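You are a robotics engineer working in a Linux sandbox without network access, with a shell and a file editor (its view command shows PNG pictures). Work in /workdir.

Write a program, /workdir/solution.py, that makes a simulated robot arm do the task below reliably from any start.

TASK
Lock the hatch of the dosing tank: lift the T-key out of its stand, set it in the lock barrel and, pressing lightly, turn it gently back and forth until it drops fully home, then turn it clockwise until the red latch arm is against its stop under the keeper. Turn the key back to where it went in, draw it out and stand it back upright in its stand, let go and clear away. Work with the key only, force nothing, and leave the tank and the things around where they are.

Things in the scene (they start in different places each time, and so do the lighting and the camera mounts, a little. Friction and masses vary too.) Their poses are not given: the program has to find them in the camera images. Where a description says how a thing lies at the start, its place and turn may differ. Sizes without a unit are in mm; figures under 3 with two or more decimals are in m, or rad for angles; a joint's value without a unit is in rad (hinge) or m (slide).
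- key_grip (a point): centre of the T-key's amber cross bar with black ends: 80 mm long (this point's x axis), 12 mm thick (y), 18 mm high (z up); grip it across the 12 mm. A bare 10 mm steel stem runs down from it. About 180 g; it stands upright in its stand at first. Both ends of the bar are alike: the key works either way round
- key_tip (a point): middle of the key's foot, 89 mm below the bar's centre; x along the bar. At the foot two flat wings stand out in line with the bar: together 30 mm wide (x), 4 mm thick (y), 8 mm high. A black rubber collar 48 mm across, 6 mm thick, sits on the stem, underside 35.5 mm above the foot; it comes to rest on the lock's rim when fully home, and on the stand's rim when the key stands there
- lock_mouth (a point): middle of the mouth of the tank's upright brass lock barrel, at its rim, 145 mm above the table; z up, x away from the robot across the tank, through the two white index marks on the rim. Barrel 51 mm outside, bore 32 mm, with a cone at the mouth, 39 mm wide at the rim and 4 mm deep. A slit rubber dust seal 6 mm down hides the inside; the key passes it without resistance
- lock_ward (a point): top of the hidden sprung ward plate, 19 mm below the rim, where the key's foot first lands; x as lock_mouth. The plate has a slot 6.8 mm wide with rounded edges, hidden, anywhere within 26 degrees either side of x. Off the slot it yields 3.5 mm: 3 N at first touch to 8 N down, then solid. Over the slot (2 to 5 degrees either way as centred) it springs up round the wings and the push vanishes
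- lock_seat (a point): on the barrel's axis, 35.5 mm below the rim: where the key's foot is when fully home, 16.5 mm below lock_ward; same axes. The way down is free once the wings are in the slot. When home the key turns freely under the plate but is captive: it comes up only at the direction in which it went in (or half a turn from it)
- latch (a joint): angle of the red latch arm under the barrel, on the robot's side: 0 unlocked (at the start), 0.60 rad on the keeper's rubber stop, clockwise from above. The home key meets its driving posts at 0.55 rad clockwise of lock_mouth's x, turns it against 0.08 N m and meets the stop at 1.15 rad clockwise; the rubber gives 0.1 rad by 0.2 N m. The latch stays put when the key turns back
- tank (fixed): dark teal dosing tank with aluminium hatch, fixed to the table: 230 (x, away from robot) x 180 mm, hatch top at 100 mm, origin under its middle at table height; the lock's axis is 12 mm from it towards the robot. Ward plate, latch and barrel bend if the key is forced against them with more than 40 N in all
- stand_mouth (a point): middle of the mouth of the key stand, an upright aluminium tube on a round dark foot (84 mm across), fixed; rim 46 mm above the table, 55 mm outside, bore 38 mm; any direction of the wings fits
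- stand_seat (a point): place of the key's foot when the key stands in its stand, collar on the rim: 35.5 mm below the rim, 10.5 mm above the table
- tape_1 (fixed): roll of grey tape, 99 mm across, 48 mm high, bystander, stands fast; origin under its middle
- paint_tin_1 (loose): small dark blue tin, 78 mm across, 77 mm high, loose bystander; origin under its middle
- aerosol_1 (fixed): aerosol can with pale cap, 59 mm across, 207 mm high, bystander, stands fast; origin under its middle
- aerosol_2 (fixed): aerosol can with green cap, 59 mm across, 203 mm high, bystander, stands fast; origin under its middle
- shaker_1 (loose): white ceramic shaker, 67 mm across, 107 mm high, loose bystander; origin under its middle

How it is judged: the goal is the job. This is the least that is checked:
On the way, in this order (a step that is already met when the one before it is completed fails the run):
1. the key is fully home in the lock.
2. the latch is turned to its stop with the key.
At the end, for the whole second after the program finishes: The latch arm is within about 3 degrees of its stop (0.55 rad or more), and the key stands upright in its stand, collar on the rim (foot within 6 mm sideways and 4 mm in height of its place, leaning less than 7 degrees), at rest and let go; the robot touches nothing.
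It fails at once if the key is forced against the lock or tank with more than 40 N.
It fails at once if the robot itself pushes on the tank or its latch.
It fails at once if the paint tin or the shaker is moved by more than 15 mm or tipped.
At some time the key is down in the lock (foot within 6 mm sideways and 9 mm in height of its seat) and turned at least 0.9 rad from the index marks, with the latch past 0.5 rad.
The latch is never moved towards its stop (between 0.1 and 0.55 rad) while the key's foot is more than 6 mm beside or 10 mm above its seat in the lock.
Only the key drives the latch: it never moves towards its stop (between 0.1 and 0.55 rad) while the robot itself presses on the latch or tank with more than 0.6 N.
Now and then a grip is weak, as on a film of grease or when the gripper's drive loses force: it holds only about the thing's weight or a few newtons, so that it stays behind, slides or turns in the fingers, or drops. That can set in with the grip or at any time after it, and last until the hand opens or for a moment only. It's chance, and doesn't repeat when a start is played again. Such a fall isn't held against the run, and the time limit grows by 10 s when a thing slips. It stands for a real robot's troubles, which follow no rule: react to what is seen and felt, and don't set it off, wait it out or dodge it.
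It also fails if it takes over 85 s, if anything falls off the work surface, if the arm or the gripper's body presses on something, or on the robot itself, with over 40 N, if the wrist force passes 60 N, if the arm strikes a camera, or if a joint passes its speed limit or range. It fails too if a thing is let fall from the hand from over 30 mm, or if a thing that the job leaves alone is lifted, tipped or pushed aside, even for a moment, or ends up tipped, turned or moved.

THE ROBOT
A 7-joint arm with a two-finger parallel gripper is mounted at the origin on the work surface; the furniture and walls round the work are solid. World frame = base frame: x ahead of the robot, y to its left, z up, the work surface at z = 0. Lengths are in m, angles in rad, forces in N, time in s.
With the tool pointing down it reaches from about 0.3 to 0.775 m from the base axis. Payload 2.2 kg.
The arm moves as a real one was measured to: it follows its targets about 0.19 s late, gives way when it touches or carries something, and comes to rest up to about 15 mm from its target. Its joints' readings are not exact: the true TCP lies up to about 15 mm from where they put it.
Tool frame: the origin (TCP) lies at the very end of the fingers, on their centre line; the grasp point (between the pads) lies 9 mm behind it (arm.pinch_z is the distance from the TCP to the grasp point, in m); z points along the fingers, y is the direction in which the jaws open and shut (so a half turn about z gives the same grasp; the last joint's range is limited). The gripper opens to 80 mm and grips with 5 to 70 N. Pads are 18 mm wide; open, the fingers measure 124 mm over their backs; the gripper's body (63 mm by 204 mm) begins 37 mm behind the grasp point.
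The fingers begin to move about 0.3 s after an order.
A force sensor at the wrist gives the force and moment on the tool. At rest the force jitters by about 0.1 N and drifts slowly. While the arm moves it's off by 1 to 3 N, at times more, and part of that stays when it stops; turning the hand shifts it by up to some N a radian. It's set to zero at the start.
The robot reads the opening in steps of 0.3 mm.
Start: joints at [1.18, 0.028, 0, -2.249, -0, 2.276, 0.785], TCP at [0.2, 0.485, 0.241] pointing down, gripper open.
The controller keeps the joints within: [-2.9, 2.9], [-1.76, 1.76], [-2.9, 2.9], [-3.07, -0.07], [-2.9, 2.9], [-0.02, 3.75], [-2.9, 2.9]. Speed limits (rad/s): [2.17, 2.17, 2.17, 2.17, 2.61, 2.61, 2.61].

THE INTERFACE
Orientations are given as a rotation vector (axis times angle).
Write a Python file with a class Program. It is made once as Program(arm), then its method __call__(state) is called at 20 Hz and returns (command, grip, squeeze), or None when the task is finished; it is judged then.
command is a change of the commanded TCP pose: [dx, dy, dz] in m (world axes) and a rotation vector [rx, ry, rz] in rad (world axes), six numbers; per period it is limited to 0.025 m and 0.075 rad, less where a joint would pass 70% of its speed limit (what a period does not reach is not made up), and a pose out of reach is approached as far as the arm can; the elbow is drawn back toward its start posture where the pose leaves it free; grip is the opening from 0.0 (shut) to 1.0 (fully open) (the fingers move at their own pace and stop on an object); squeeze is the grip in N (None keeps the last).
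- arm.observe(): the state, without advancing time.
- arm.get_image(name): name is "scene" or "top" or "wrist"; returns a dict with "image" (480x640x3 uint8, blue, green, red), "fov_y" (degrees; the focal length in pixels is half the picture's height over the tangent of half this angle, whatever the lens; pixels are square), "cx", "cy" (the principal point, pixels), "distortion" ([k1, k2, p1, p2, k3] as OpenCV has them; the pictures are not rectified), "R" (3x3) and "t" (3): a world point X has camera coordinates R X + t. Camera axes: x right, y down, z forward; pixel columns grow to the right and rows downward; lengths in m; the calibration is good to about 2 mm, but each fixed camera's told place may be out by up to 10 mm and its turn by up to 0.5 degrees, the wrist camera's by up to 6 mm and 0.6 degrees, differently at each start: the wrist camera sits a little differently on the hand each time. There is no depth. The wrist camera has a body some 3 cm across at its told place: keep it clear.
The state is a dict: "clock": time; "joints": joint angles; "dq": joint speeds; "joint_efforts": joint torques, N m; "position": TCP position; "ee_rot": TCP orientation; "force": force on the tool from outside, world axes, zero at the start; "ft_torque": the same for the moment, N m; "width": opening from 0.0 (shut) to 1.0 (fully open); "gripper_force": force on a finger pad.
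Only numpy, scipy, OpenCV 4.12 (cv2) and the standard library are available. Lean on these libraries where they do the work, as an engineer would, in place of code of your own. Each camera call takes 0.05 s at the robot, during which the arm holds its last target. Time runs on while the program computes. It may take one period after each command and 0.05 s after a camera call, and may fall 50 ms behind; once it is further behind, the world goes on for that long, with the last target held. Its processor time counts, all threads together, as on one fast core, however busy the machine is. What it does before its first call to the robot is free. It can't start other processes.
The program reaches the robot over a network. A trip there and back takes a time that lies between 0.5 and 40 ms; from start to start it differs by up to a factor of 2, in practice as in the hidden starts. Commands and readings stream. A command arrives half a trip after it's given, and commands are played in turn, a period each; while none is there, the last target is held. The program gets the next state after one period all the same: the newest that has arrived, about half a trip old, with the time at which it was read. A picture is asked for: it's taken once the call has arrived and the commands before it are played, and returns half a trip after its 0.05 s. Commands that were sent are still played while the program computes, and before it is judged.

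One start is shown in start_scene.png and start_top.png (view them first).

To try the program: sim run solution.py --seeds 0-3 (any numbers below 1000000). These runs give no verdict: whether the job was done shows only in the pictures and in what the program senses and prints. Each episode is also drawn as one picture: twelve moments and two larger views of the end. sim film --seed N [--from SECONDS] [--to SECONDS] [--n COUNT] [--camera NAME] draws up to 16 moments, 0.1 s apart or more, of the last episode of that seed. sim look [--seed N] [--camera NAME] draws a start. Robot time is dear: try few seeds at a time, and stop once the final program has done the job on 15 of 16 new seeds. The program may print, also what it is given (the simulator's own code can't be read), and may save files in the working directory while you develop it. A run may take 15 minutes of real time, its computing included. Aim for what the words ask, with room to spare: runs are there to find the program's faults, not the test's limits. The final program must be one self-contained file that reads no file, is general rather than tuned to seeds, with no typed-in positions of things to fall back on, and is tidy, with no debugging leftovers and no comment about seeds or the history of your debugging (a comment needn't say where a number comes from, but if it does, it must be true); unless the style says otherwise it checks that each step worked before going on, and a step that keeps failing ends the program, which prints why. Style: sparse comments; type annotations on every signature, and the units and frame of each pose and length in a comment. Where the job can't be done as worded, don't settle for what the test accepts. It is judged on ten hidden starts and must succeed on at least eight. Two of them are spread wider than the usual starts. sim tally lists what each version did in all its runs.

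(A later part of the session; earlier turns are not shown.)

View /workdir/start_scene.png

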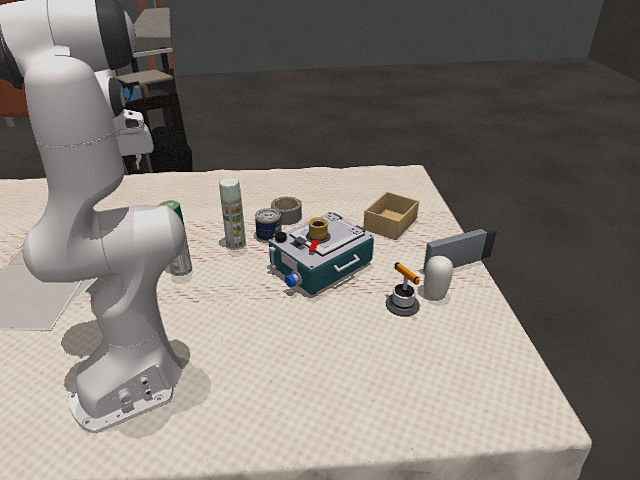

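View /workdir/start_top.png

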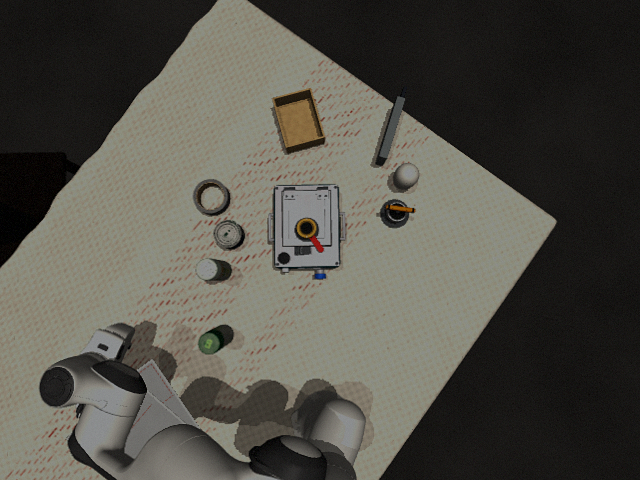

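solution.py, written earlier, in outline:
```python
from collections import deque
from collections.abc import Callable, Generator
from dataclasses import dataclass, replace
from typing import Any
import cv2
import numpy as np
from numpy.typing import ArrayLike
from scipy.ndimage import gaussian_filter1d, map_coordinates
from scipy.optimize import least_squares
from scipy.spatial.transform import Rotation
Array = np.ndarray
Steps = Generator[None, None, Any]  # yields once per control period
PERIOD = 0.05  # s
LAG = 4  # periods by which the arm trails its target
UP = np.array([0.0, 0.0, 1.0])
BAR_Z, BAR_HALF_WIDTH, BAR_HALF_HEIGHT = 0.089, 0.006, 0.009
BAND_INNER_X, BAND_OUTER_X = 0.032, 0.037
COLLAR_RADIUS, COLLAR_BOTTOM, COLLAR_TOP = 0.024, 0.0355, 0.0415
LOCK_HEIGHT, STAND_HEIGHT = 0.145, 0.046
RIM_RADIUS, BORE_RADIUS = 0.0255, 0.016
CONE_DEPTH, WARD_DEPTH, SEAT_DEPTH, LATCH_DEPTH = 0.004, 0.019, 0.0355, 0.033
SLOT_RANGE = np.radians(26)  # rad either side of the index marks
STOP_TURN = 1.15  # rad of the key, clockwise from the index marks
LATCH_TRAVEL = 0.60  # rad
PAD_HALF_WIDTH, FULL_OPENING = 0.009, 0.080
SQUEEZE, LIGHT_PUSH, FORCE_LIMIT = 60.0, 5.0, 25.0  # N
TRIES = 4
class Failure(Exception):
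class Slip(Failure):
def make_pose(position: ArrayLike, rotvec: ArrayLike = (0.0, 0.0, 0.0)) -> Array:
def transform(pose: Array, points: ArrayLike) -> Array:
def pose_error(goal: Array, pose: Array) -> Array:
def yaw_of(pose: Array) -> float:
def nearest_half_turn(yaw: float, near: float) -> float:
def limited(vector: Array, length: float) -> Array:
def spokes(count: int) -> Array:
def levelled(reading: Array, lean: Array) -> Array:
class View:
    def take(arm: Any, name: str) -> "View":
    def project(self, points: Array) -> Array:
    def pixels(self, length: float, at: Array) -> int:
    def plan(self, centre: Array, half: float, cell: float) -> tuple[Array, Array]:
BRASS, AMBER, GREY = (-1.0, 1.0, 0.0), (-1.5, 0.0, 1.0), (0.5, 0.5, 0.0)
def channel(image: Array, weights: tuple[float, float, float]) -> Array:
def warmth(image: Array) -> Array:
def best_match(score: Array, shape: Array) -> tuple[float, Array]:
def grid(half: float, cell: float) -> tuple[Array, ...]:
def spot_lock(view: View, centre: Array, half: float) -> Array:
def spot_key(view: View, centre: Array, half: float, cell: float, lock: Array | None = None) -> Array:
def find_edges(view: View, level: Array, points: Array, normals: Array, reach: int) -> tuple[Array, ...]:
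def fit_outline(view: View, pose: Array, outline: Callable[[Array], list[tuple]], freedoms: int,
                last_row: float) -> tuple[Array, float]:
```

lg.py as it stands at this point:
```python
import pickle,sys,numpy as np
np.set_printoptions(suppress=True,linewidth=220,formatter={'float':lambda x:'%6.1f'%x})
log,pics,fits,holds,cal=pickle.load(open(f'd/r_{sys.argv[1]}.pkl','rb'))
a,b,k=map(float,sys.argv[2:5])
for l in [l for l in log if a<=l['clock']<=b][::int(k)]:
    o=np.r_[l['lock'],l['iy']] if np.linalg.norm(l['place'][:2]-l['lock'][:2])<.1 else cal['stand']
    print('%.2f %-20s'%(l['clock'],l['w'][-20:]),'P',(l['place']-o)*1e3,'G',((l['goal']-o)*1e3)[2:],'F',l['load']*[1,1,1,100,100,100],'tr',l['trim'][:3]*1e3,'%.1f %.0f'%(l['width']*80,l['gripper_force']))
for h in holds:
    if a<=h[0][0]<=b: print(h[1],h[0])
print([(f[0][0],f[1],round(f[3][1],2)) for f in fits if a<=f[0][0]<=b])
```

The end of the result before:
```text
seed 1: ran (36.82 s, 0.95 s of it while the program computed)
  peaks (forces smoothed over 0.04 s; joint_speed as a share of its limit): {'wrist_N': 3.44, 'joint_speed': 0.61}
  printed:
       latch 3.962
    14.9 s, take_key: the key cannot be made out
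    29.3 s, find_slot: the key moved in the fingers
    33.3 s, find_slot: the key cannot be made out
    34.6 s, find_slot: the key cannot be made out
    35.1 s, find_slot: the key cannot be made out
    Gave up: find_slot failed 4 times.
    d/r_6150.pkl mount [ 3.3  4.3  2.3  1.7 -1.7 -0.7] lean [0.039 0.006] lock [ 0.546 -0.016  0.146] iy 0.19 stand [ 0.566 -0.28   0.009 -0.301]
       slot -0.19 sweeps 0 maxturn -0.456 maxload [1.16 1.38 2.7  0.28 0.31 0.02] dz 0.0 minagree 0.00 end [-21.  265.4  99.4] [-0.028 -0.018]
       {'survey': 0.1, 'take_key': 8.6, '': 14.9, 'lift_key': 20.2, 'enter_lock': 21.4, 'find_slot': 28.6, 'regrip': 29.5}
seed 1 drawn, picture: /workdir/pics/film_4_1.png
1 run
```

```bash
cd /workdir; cat > fv.py <<'E'
import pickle,sys
from solution import *
log,pics,fits,holds,cal=pickle.load(open(f'd/r_{sys.argv[1]}.pkl','rb'))
im=[]
for i in map(int,sys.argv[2].split(',')):
    d=pics[i][1];o=d['image'].copy()
    F=[f for f in fits if f[1]==i%len(pics)]
    if F:
        f=max(F,key=lambda f:f[3][1]);v=View(o,d['K'],d['D'],f[4])
        for P,c in((f[2],(255,0,0)),(f[3][0],(0,255,0))):
            for _,p,_ in (key_outline if f[5]==6 else lock_outline)((np.linalg.inv(P)@v.pose)[:3,3]):
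                for q in v.project(transform(P,p)):cv2.circle(o,(int(q[0]+.5),int(q[1]+.5)),1,c,-1)
    cv2.putText(o,f'{i} {pics[i][2]}',(5,20),0,.6,(0,255,255),1);im.append(o)
while len(im)%3: im.append(im[0]*0)
cv2.imwrite('m.png',np.vstack([np.hstack(im[i:i+3]) for i in range(0,len(im),3)]))
E
python3 lg.py 6150 8 37 5; python3 fv.py 6150 6,7,8,10,11,12,13,14,15
```

View /workdir/m.png

```text
8.00 survey/move          P [ -21.0  257.3  167.6 -781.0] G [ 228.8 -742.2] F [  -1.7    1.3   -0.6   -1.0   -0.5   -1.5] tr [  -1.5   -1.5    5.4] 80.0 0
8.25 survey/pause         P [ -20.6  258.1  225.4 -772.7] G [ 239.7 -742.2] F [  -2.0    1.0    1.0   -2.6    0.7   -1.9] tr [  -1.9   -1.6    7.0] 80.0 0
8.50 survey/pause         P [ -21.8  258.0  246.3 -769.3] G [ 239.7 -742.2] F [  -0.8    0.9    0.3   -1.4   -3.5   -2.4] tr [  -2.7   -2.0    6.3] 80.0 0
8.82 take_key/move        P [  -4.1   -4.0  108.3 -1251.9] G [  95.4 -1177.0] F [  -1.4    0.4    0.0    5.5    0.2   -4.6] tr [  -2.0   -5.1    6.1] 80.0 0
9.07 take_key/move        P [  -5.3  -18.3  104.0 -1201.9] G [  69.6 -984.2] F [  -1.6    1.8    0.4   17.2   -1.2   -2.8] tr [  -1.8   -6.0    4.8] 76.7 0
9.32 take_key/move        P [  -3.8  -73.4   81.9 -1024.4] G [  35.2 -728.3] F [  -1.5    1.2    0.7   12.4   -2.4   -2.4] tr [  -1.5   -7.2    3.8] 52.8 0
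9.57 take_key/move        P [ -25.1  109.6  181.0 -281.6] G [ 143.7  -26.7] F [  -1.2    1.3    0.8    2.4    0.3   -0.9] tr [  -1.0   -8.2    2.7] 40.2 0
9.82 take_key/move        P [ -24.9   45.1  150.3  -57.7] G [ 132.6   55.7] F [  -0.5   -0.2    0.3    1.4   -0.7    1.0] tr [   0.1   -9.0    1.7] 40.0 0
10.07 /move_to_height/move P [ -21.2   15.3  134.7   48.5] G [ 109.1   55.7] F [  -0.6   -0.7    0.2   -1.7   -0.6    0.9] tr [   1.4   -8.7    1.0] 40.0 0
10.32 take_key/pause       P [ -14.4   17.4  117.7   73.5] G [  92.6   55.7] F [  -0.6   -0.1    0.9    8.8   -1.8   -0.3] tr [   2.2   -7.8   -0.0] 40.0 0
10.57 take_key/pause       P [ -13.0   18.3   93.7   73.8] G [  92.6   55.7] F [  -1.1    0.2   -0.9    6.1   -2.1   -0.4] tr [   2.6   -6.9   -1.2] 40.0 0
10.98 take_key/move        P [ -12.8   18.9   91.1   68.5] G [  84.1   47.8] F [  -0.9    0.2    0.1    4.6   -1.2   -0.5] tr [   3.4   -5.5   -0.8] 40.0 0
11.23 take_key/move        P [ -11.1   17.9   88.2   63.5] G [  49.2   15.2] F [  -1.2    0.5    1.2    7.0    0.1   -0.8] tr [   4.1   -4.7   -1.4] 40.0 0
11.48 take_key/grip/move   P [  -8.6    8.0   58.4   37.9] G [  33.8    1.7] F [  -1.2    0.2   -0.3    4.3    1.3   -1.1] tr [   4.7   -4.9   -2.9] 40.0 0
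11.73 take_key/grip/move   P [  -5.2    0.2   31.2   14.5] G [  11.8    1.7] F [  -0.9   -0.2   -0.5    2.8   -0.5   -0.7] tr [   5.9   -4.8   -3.6] 40.0 0
11.98 take_key/grip/settle P [  -1.5    0.7   14.9    4.3] G [  -0.3    1.7] F [  -0.8   -0.4    0.3    5.1   -1.3   -0.9] tr [   6.7   -4.4   -4.8] 40.0 0
12.23 take_key/grip/settle P [  -1.1    2.0   -3.0   -0.5] G [  -0.3    1.7] F [  -1.4    0.7   -0.2    5.1   -0.1   -0.3] tr [   7.3   -4.3   -5.3] 40.0 0
12.48 take_key/grip/settle P [   1.4    1.8   -3.8   -3.1] G [  -0.3    1.7] F [  -1.4    0.3    0.5    3.8   -1.7    0.0] tr [   7.2   -4.3   -3.7] 40.0 0
12.73 take_key/grip/settle P [   3.0    2.0   -2.8   -3.9] G [  -0.3    1.7] F [  -1.3    0.3    0.6    4.2   -0.6   -1.1] tr [   6.2   -4.2   -2.5] 40.0 0
12.98 take_key/grip/settle P [   3.2    2.5   -2.9   -4.0] G [  -0.3    1.7] F [  -1.1    0.3    0.1    4.6   -0.8   -1.2] tr [   4.9   -4.3   -1.5] 40.0 0
13.23 take_key/grip/settle P [   3.3    2.7   -3.0   -3.6] G [  -0.3    1.7] F [  -1.3    0.3    0.4    4.5    0.5   -0.9] tr [   3.7   -4.6   -0.5] 40.0 0
13.48 take_key/grip/settle P [   3.0    2.2   -3.0   -1.4] G [  -0.3    1.7] F [  -1.2    0.2    0.3    4.4   -1.0   -0.7] tr [   2.5   -4.7    0.6] 40.0 0
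13.73 take_key/grip/settle P [   2.7    1.6   -3.0    0.6] G [  -0.3    1.7] F [  -1.2    0.4    0.3    6.0   -0.1   -0.9] tr [   1.3   -4.7    1.7] 40.0 0
13.98 take_key/grip        P [   2.6    1.1   -2.7    1.6] G [  -0.3    1.7] F [  -1.1    0.5    0.3    5.7   -0.8   -0.8] tr [   0.2   -4.3    2.6] 40.0 0
14.23 take_key/grip        P [   3.0    0.6   -1.7    1.8] G [  -0.3    1.7] F [  -0.9    0.4    0.2    5.7   -0.4    0.7] tr [  -1.0   -3.8    2.6] 40.0 0
14.48 take_key/grip        P [   3.0    0.5   -1.6    1.9] G [  -0.3    1.7] F [  -1.3    0.6   -0.1    5.5   -0.1    0.0] tr [  -2.4   -3.1    2.6] 27.7 0
14.73 take_key/grip/pause  P [   2.8    0.2   -1.6    1.6] G [  -0.3    1.7] F [  -1.1    0.4   -0.0    5.6   -4.6   -1.0] tr [  -3.7   -2.4    2.6] 11.3 60
15.21 take_key/move        P [   2.7    0.3   -1.6    1.2] G [   4.6    1.7] F [  -1.0   -0.1   -0.0   -1.1   -8.8   -0.9] tr [  -4.2   -2.0    2.6] 11.3 60
15.46 take_key/move        P [   3.3    0.4    0.1    1.9] G [  52.0    1.7] F [  -1.4    0.2   -2.9    8.6    4.3   -0.8] tr [  -4.7   -1.8    3.4] 11.3 60
15.71 take_key/move        P [   5.2    0.2   37.8    2.1] G [ 110.6    1.7] F [  -1.7    0.2   -1.5    5.2    2.2   -0.9] tr [  -5.0   -1.7    5.0] 28.7 0
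15.96 /move_to_height/move P [   4.1    2.0  108.0    0.8] G [ 128.5    1.7] F [  -1.1    0.0    1.6    4.8    0.1   -0.1] tr [  -5.4   -1.6    6.5] 40.0 0
16.21 /move_to_height/move P [   1.9    3.1  137.3    1.5] G [  99.7    1.7] F [  -0.7   -0.1    1.0    1.4   -8.5   -0.7] tr [  -6.2   -1.8    6.0] 40.0 0
16.46 take_key/pause       P [  -5.8    5.5  115.2    2.7] G [  89.7    1.7] F [  -1.3    0.4   -0.3    3.7   -0.8   -0.2] tr [  -6.0   -2.0    4.4] 40.0 0
16.71 take_key/pause       P [  -6.4    5.3   94.1    2.8] G [  89.7    1.7] F [  -1.2    0.2   -0.6    4.1   -4.0   -1.1] tr [  -5.1   -2.5    3.2] 40.0 0
17.12 take_key/move        P [  -3.2    3.6   94.0    1.6] G [  73.7    1.2] F [  -1.1    0.2    0.1    4.6   -2.3   -0.9] tr [  -4.0   -3.0    2.2] 40.0 0
17.37 take_key/move        P [  -2.8    2.9   83.5    0.5] G [  39.3    0.1] F [  -0.9   -0.2    0.3    5.4   -1.5    0.2] tr [  -3.5   -3.3    0.7] 40.0 0
17.62 take_key/grip/move   P [  -4.9    2.0   47.1   -0.1] G [  27.8    0.0] F [  -1.6    0.6   -1.0    5.9    0.6   -0.1] tr [  -3.1   -3.5   -0.9] 40.0 0
17.87 take_key/grip/move   P [  -5.3    1.7   28.3    0.2] G [   3.3    0.0] F [  -0.5    0.4    0.7    4.9   -2.0   -0.6] tr [  -1.9   -3.9   -1.7] 40.0 0
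18.12 take_key/grip/settle P [  -4.6    1.4    8.6    0.4] G [   0.0    0.0] F [  -0.5   -0.0    0.1    4.7   -1.8   -0.8] tr [  -1.1   -4.1   -3.2] 40.0 0
18.37 take_key/grip/settle P [  -5.9    1.9   -2.6    0.8] G [   0.0    0.0] F [  -0.9    0.1    0.0    5.9   -1.4   -1.5] tr [   0.3   -4.6   -3.2] 40.0 0
18.62 take_key/grip/settle P [  -4.3    1.3   -1.4    0.6] G [   0.0    0.0] F [  -0.9    0.4    0.0    5.6    0.1   -0.5] tr [   1.7   -5.1   -2.6] 40.0 0
18.87 take_key/grip/settle P [  -2.7    0.7   -0.2    0.3] G [   0.0    0.0] F [  -0.9   -0.0    0.2    5.7   -0.1   -1.4] tr [   3.2   -5.5   -2.3] 40.0 0
19.12 take_key/grip/settle P [  -1.0    0.1    0.9    0.4] G [   0.0    0.0] F [  -1.3    0.0   -0.1    5.9    0.2   -1.0] tr [   4.3   -5.7   -2.7] 40.0 0
19.37 take_key/grip        P [   0.7   -0.3    0.6    0.6] G [   0.0    0.0] F [  -1.0   -0.1   -0.0    6.0   -0.9   -0.2] tr [   4.3   -5.5   -3.0] 40.0 0
19.62 take_key/grip        P [   1.5   -0.6   -0.3    0.7] G [   0.0    0.0] F [  -1.1    0.1    0.0    6.4    0.8   -0.8] tr [   3.4   -5.2   -3.0] 39.7 0
19.87 take_key/grip        P [   1.6   -0.7   -0.6    0.6] G [   0.0    0.0] F [  -1.1    0.1    0.0    5.9    0.4   -1.1] tr [   2.4   -4.7   -3.0] 17.9 0
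20.12 take_key/grip/pause  P [   1.6   -0.9   -0.6    0.2] G [   0.0    0.0] F [  -1.3    0.1    0.4    7.5   -0.3   -1.2] tr [   1.4   -4.2   -3.0] 11.3 60
20.44 /move_to_height/move P [   2.2   -0.2    5.5  -28.7] G [  12.0  -28.2] F [  -0.4   -0.0   -1.2    1.9  -14.7   -1.6] tr [   1.1   -4.1   -2.8] 11.3 60
20.69 /move_to_height/move P [   0.3    0.5    6.0  -29.3] G [  12.5  -28.2] F [  -1.2   -0.3   -1.9    5.1   -1.8   -1.7] tr [   0.6   -4.1   -1.4] 11.3 60
21.02 /move_to_height/move P [  -0.1    0.0    7.6  -29.1] G [  24.0  -28.2] F [  -1.1    0.1   -2.1    5.8   -3.0   -0.4] tr [   0.5   -4.1    0.3] 11.3 60
21.27 lift_key/pause       P [   2.2   -1.6   13.3  -28.6] G [  28.0  -28.2] F [  -1.0    0.6   -2.3    5.4   -4.4   -0.7] tr [   0.3   -3.9    1.9] 11.3 60
21.61 /move_to_height/move P [   3.7   -2.4   21.9  -28.6] G [  38.0  -28.2] F [  -1.2    0.2   -1.5    5.6   -4.7    0.0] tr [  -0.4   -3.5    3.3] 11.3 60
21.86 /move_to_height/move P [   2.8   -2.1   28.2  -28.3] G [  88.9  -28.2] F [  -1.4    0.3   -2.9    6.8   -4.5   -0.9] tr [  -1.0   -3.1    4.7] 11.3 60
22.11 /move_to_height/move P [   4.2   -2.4   74.7  -30.5] G [ 144.6  -28.2] F [  -0.5    0.8   -2.9    3.6   -7.2   -0.1] tr [  -1.2   -2.9    6.3] 11.3 60
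22.36 nter_lock/hover/move P [   4.8   -1.9  140.3  -34.4] G [ 162.1  -24.0] F [  -1.2   -0.2   -0.9    4.4   -4.8   -0.6] tr [  -1.7   -2.7    7.8] 11.3 60
22.61 nter_lock/hover/move P [   3.3    0.5  167.4  -31.2] G [ 162.1  113.9] F [  -1.4   -0.3   -0.9   -2.2    1.7   -1.6] tr [  -2.8   -2.2    7.8] 11.3 60
22.86 nter_lock/hover/move P [   4.3   32.4  161.4   88.4] G [ 162.1  393.6] F [  -0.0   -0.8   -1.6  -11.9   -8.9   -0.4] tr [  -3.5   -0.8    7.5] 11.3 60
23.11 nter_lock/hover/move P [   0.0  113.3  160.2  359.0] G [ 162.1  699.5] F [  -1.2    0.0   -3.6   -0.1  -13.0   -0.6] tr [  -4.2    0.7    7.6] 11.3 60
23.36 nter_lock/hover/move P [  10.8  -60.0   26.6  180.2] G [  25.0  416.9] F [  -1.3    0.4   -1.1   15.4  -10.4    0.4] tr [  -5.1    2.0    7.6] 11.3 60
23.61 /move_to_height/move P [  -0.2   -0.2   27.5  401.1] G [  25.0  453.8] F [  -0.6    1.2   -1.7   24.5   -7.5    1.0] tr [  -5.8    2.0    6.7] 11.3 60
23.86 ter_lock/hover/pause P [  -4.3   10.8   26.7  466.9] G [  25.0  453.8] F [  -0.6    0.3   -1.9   10.9   -5.9   -0.2] tr [  -5.4    0.5    6.4] 11.3 60
24.19 nter_lock/hover/move P [  -2.7    6.0   25.5  497.2] G [  23.5  478.1] F [  -0.5   -0.2   -1.8    5.0   -5.7    0.7] tr [  -5.2    0.5    6.4] 11.3 60
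24.44 nter_lock/hover/move P [  -3.1    4.7   24.5  513.4] G [  15.1  467.0] F [  -0.2    0.2   -1.9   11.5   -4.7    0.6] tr [  -4.5   -0.2    6.2] 11.3 60
24.69 nter_lock/hover/move P [  -4.1    4.1   18.9  503.9] G [   6.7  456.0] F [  -0.2    0.3   -2.1   11.7   -4.0    0.9] tr [  -3.6   -1.2    5.3] 11.3 60
24.94 er_lock/hover/settle P [  -6.1    2.4   11.7  485.2] G [   5.0  453.8] F [  -0.1    0.1   -2.3   11.9   -1.3    0.1] tr [  -2.6   -1.7    4.2] 11.3 60
25.19 er_lock/hover/settle P [  -6.0    1.9    8.3  472.8] G [   5.0  453.8] F [   0.0   -0.1   -1.9   12.4   -2.1   -0.6] tr [  -1.3   -2.1    3.3] 11.3 60
25.44 er_lock/hover/settle P [  -4.5    1.4    7.9  463.5] G [   5.0  453.8] F [  -0.4   -0.0   -1.7   13.5   -0.9    0.4] tr [   0.0   -2.6    2.5] 11.3 60
25.69 er_lock/hover/settle P [  -3.3    0.8    7.2  456.8] G [   5.0  453.8] F [  -0.1    0.2   -2.1   12.8    0.1    0.4] tr [   1.4   -2.9    1.6] 11.3 60
25.94 er_lock/hover/settle P [  -2.5    0.3    6.1  454.0] G [   5.0  453.8] F [  -0.2    0.1   -1.7   13.2   -0.2    0.1] tr [   2.7   -3.2    0.9] 11.3 60
26.19 er_lock/hover/settle P [  -2.0   -0.2    4.9  453.3] G [   5.0  453.8] F [  -0.4   -0.0   -2.1   12.6    0.5   -0.2] tr [   4.0   -3.2    0.7] 11.3 60
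26.44 er_lock/hover/settle P [  -1.8   -0.4    4.2  453.1] G [   5.0  453.8] F [  -0.2   -0.1   -2.1   13.5    0.5    0.6] tr [   5.2   -3.0    1.0] 11.3 60
26.69 er_lock/hover/settle P [  -1.7   -0.4    4.1  453.3] G [   5.0  453.8] F [  -0.5   -0.0   -1.8   12.9    0.2    0.1] tr [   6.2   -2.7    1.5] 11.3 60
26.94 nter_lock/hover/tare P [  -1.7   -0.5    4.1  453.4] G [   5.0  453.8] F [  -0.4   -0.0   -2.1   12.9    0.6   -0.0] tr [   6.9   -2.6    1.8] 11.3 60
27.19 enter_lock           P [  -1.4   -0.6    4.4  453.3] G [   2.8  453.8] F [   0.0   -0.0    0.1   -0.1    0.0    0.9] tr [   7.4   -2.3    1.8] 11.3 60
27.44 enter_lock           P [  -1.0   -0.6    3.1  453.5] G [  -1.0  453.8] F [  -0.2    0.2    0.2    0.4    0.4    0.1] tr [   8.3   -1.9    1.8] 11.3 60
27.69 enter_lock           P [   0.5   -0.3    0.3  454.4] G [  -4.8  453.8] F [   0.3    0.3    1.0    8.2   -8.9    1.4] tr [   8.4   -1.6    1.8] 11.3 60
27.94 enter_lock           P [   2.4    0.6   -2.3  456.1] G [  -8.1  453.8] F [   0.5    0.9    2.6   13.2   -6.6    1.6] tr [   7.6   -1.7    1.8] 11.3 60
28.19 enter_lock           P [   2.5    0.4   -4.2  456.0] G [ -11.3  453.8] F [   1.0    1.0    0.5   23.1  -27.2    2.3] tr [   6.9   -1.9    1.8] 11.3 60
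28.44 enter_lock           P [   2.6    0.3   -9.8  456.3] G [ -15.1  453.8] F [   1.2    0.6    0.3   25.9  -30.9    1.3] tr [   5.8   -2.0    1.8] 11.3 60
28.69 find_slot/sink       P [   2.9    0.1  -13.1  456.1] G [ -18.5  454.0] F [   0.9    0.7    0.4   26.8  -29.5    1.1] tr [   4.6   -2.1    1.8] 11.3 60
29.02 find_slot/sink       P [   3.3   -0.3  -16.3  455.7] G [ -21.5  455.6] F [   1.1    1.2    0.4   25.1  -29.2    1.7] tr [   3.3   -2.0    1.8] 11.3 60
29.27 find_slot/sink       P [   3.5   -0.3  -16.8  455.8] G [ -24.4  456.8] F [   0.3    1.3    2.7   26.8   -8.4    0.8] tr [   2.2   -1.9    1.8] 11.3 60
29.61 regrip/pause         P [   3.6   -0.3  -17.4  456.1] G [ -17.2  456.0] F [   0.0    1.2    3.8   26.2    0.6    0.5] tr [   1.6   -1.9    1.8] 11.3 60
29.94 regrip/open_fingers  P [   3.6    0.1  -15.6  440.1] G [ -15.6  440.7] F [  -0.5    1.3    3.4   29.0   16.6   -0.7] tr [   1.6   -1.8    1.8] 11.3 60
30.19 regrip/open_fingers  P [   3.9   -0.8  -15.4  437.3] G [ -15.6  440.7] F [  -0.3    0.3    1.8   -0.1    1.5    1.6] tr [   1.9   -1.3    1.8] 18.9 0
30.44 regrip/grip/move     P [   3.8   -5.7  -22.9  450.7] G [ -22.9  455.8] F [   0.2    0.3    2.1   -0.2    2.7    0.6] tr [   1.8   -0.2    1.7] 21.9 0
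30.77 regrip/grip/settle   P [   4.0   -0.5  -23.0  445.4] G [ -17.5  445.5] F [  -0.6    0.3    1.5   -0.3    3.7    0.7] tr [   1.3   -0.3    1.8] 22.1 0
31.02 regrip/grip/settle   P [   5.1    1.7  -19.8  438.1] G [ -17.5  445.5] F [  -0.1   -0.1    1.8   -5.1    3.1   -0.1] tr [   0.1   -0.1    2.9] 22.1 0
31.27 regrip/grip/settle   P [   6.0    2.1  -17.4  439.9] G [ -17.5  445.5] F [  -0.0   -0.1    2.2   -9.0    1.8   -0.3] tr [  -1.5   -0.2    3.1] 22.1 0
31.52 regrip/grip/settle   P [   5.4    1.9  -17.4  442.8] G [ -17.5  445.5] F [  -0.1   -0.3    2.4   -9.0    3.5    0.6] tr [  -3.1   -0.3    3.1] 22.1 0
31.77 regrip/grip/settle   P [   4.4    1.9  -17.8  444.6] G [ -17.5  445.5] F [  -0.1   -0.3    2.0   -8.2    3.4   -0.1] tr [  -4.7   -0.3    3.1] 22.1 0
32.02 regrip/grip/settle   P [   3.4    1.9  -17.9  445.1] G [ -17.5  445.5] F [  -0.3    0.1    2.0   -8.7    1.7    0.5] tr [  -6.3   -0.4    3.3] 22.1 0
32.27 regrip/grip/settle   P [   2.3    1.9  -17.8  445.2] G [ -17.5  445.5] F [  -0.3   -0.1    2.2   -9.5    2.6   -0.4] tr [  -7.5   -0.5    3.5] 22.1 0
32.52 regrip/grip/settle   P [   1.5    1.9  -17.7  445.1] G [ -17.5  445.5] F [  -0.4    0.0    2.2   -9.2    2.8    0.4] tr [  -8.3   -0.6    3.7] 22.1 0
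32.77 regrip/grip          P [   1.0    1.8  -17.6  445.1] G [ -17.5  445.5] F [  -0.5    0.1    2.2   -8.7    2.3    1.1] tr [  -8.7   -0.6    3.7] 22.1 0
33.02 regrip/grip          P [   0.9    1.8  -17.6  444.9] G [ -17.5  445.5] F [   0.8   -0.8    3.5  -23.2  -19.6    0.0] tr [  -8.9   -0.7    3.7] 14.3 1
33.27                      P [   0.7    1.4  -17.6  444.4] G [ -17.5  445.5] F [   0.2   -0.3    1.5   -8.3   -6.3    0.8] tr [  -8.9   -0.4    3.7] 10.8 59
33.76 regrip/open_fingers  P [   1.0    1.7  -36.2  416.9] G [ -36.2  416.9] F [   0.0   -0.2    1.6   -9.1   -7.0    1.0] tr [  -8.9   -0.1    3.7] 10.8 59
34.17 regrip/open_fingers  P [  -2.2    2.5  -36.2  418.7] G [ -36.2  416.9] F [   1.0   -1.6    3.6  -46.2  -35.3   -2.1] tr [  -8.7   -0.7    3.7] 10.8 60
34.42 regrip/pause         P [  -5.3    3.8  -36.6  422.4] G [ -36.2  416.9] F [  -0.1   -0.3    1.9   -8.1   -0.5    0.2] tr [  -7.9   -2.1    3.7] 20.9 0
34.93 regrip/pause         P [  -6.1    3.1  -35.4  429.6] G [ -35.4  429.6] F [  -0.1   -0.4    2.3   -7.2   -2.1    0.5] tr [  -6.9   -2.9    3.8] 21.9 0
35.43                      P [  -6.4    3.6  -35.4  439.5] G [ -35.4  439.5] F [   0.0   -1.0    3.0  -26.7   -7.3   -0.4] tr [  -6.1   -3.5    3.8] 22.1 0
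[  -0.6   -0.1   -5.9    7.6   16.7   28.1] (20.12, 'take_key/grip/pause')
[  -1.0    0.0   -5.0   10.8   21.2   19.6] (20.64, 'lift_key/pause')
[  -0.8    0.1   -5.2   12.3   23.9   18.8] (21.38, 'lift_key/pause')
[  -0.0    0.7   -6.2   25.5   29.7    1.4] (23.96, 'enter_lock/hover/pause')
[   0.5    0.5   -7.4   26.0   27.3   11.4] (28.64, 'find_slot/sink')
[  -2.8   -0.0   -1.5    8.2   34.8    5.8] (29.27, 'find_slot/sink')
[   0.7    0.4   -7.8   28.4   20.7   16.5] (29.61, 'regrip/pause')
[  -0.5   -4.9   -5.6  -13.3   20.6    6.0] (30.39, 'regrip/pause')
[  -2.6    0.2   18.7    4.2   33.2   27.4] (33.71, 'regrip/pause')
[(8.55, 5, 1.0), (10.68, 6, 1.0), (10.68, 6, 1.0), (14.83, 7, 0.25), (14.83, 7, 0.0), (14.83, 7, 0.0), (14.83, 7, 0.0), (14.83, 7, 0.33), (14.83, 7, 0.29), (14.83, 7, 0.0), (14.83, 7, 0.29), (14.83, 7, 0.49), (14.83, 7, 0.0), (14.83, 7, 0.17), (16.76, 8, 0.98), (16.76, 8, 0.98), (20.12, 9, 0.59), (20.64, 10, 0.55), (21.38, 11, 0.61), (23.96, 12, 0.48), (23.96, 12, 0.0), (23.96, 12, 0.48), (23.96, 12, 0.62), (28.64, 13, 0.57), (29.27, 14, 0.54), (29.27, 14, 0.67), (29.61, 15, 0.61), (30.39, 16, 0.08), (30.39, 16, 0.67), (33.22, 17, 0.0), (33.22, 17, 0.0), (33.22, 17, 0.44), (33.22, 17, 0.0), (33.22, 17, 0.47), (33.22, 17, 0.46), (33.22, 17, 0.08), (33.22, 17, 0.49), (33.22, 17, 0.0), (33.22, 17, 0.0), (33.22, 17, 0.47), (33.71, 18, 0.0), (33.71, 18, 0.0), (33.71, 18, 0.44), (33.71, 18, 0.0), (33.71, 18, 0.47), (33.71, 18, 0.46), (33.71, 18, 0.56), (34.58, 19, 0.31), (34.58, 19, 0.0), (34.58, 19, 0.55), (34.58, 19, 0.13), (34.58, 19, 0.55), (34.58, 19, 0.18), (34.58, 19, 0.0), (34.58, 19, 0.08), (34.58, 19, 0.55), (34.58, 19, 0.0), (34.58, 19, 0.55), (35.08, 20, 0.0), (35.08, 20, 0.0), (35.08, 20, 0.5), (35.08, 20, 0.0), (35.08, 20, 0.5), (35.08, 20, 0.11), (35.08, 20, 0.0), (35.08, 20, 0.25), (35.08, 20, 0.5), (35.08, 20, 0.0), (35.08, 20, 0.5)]
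```

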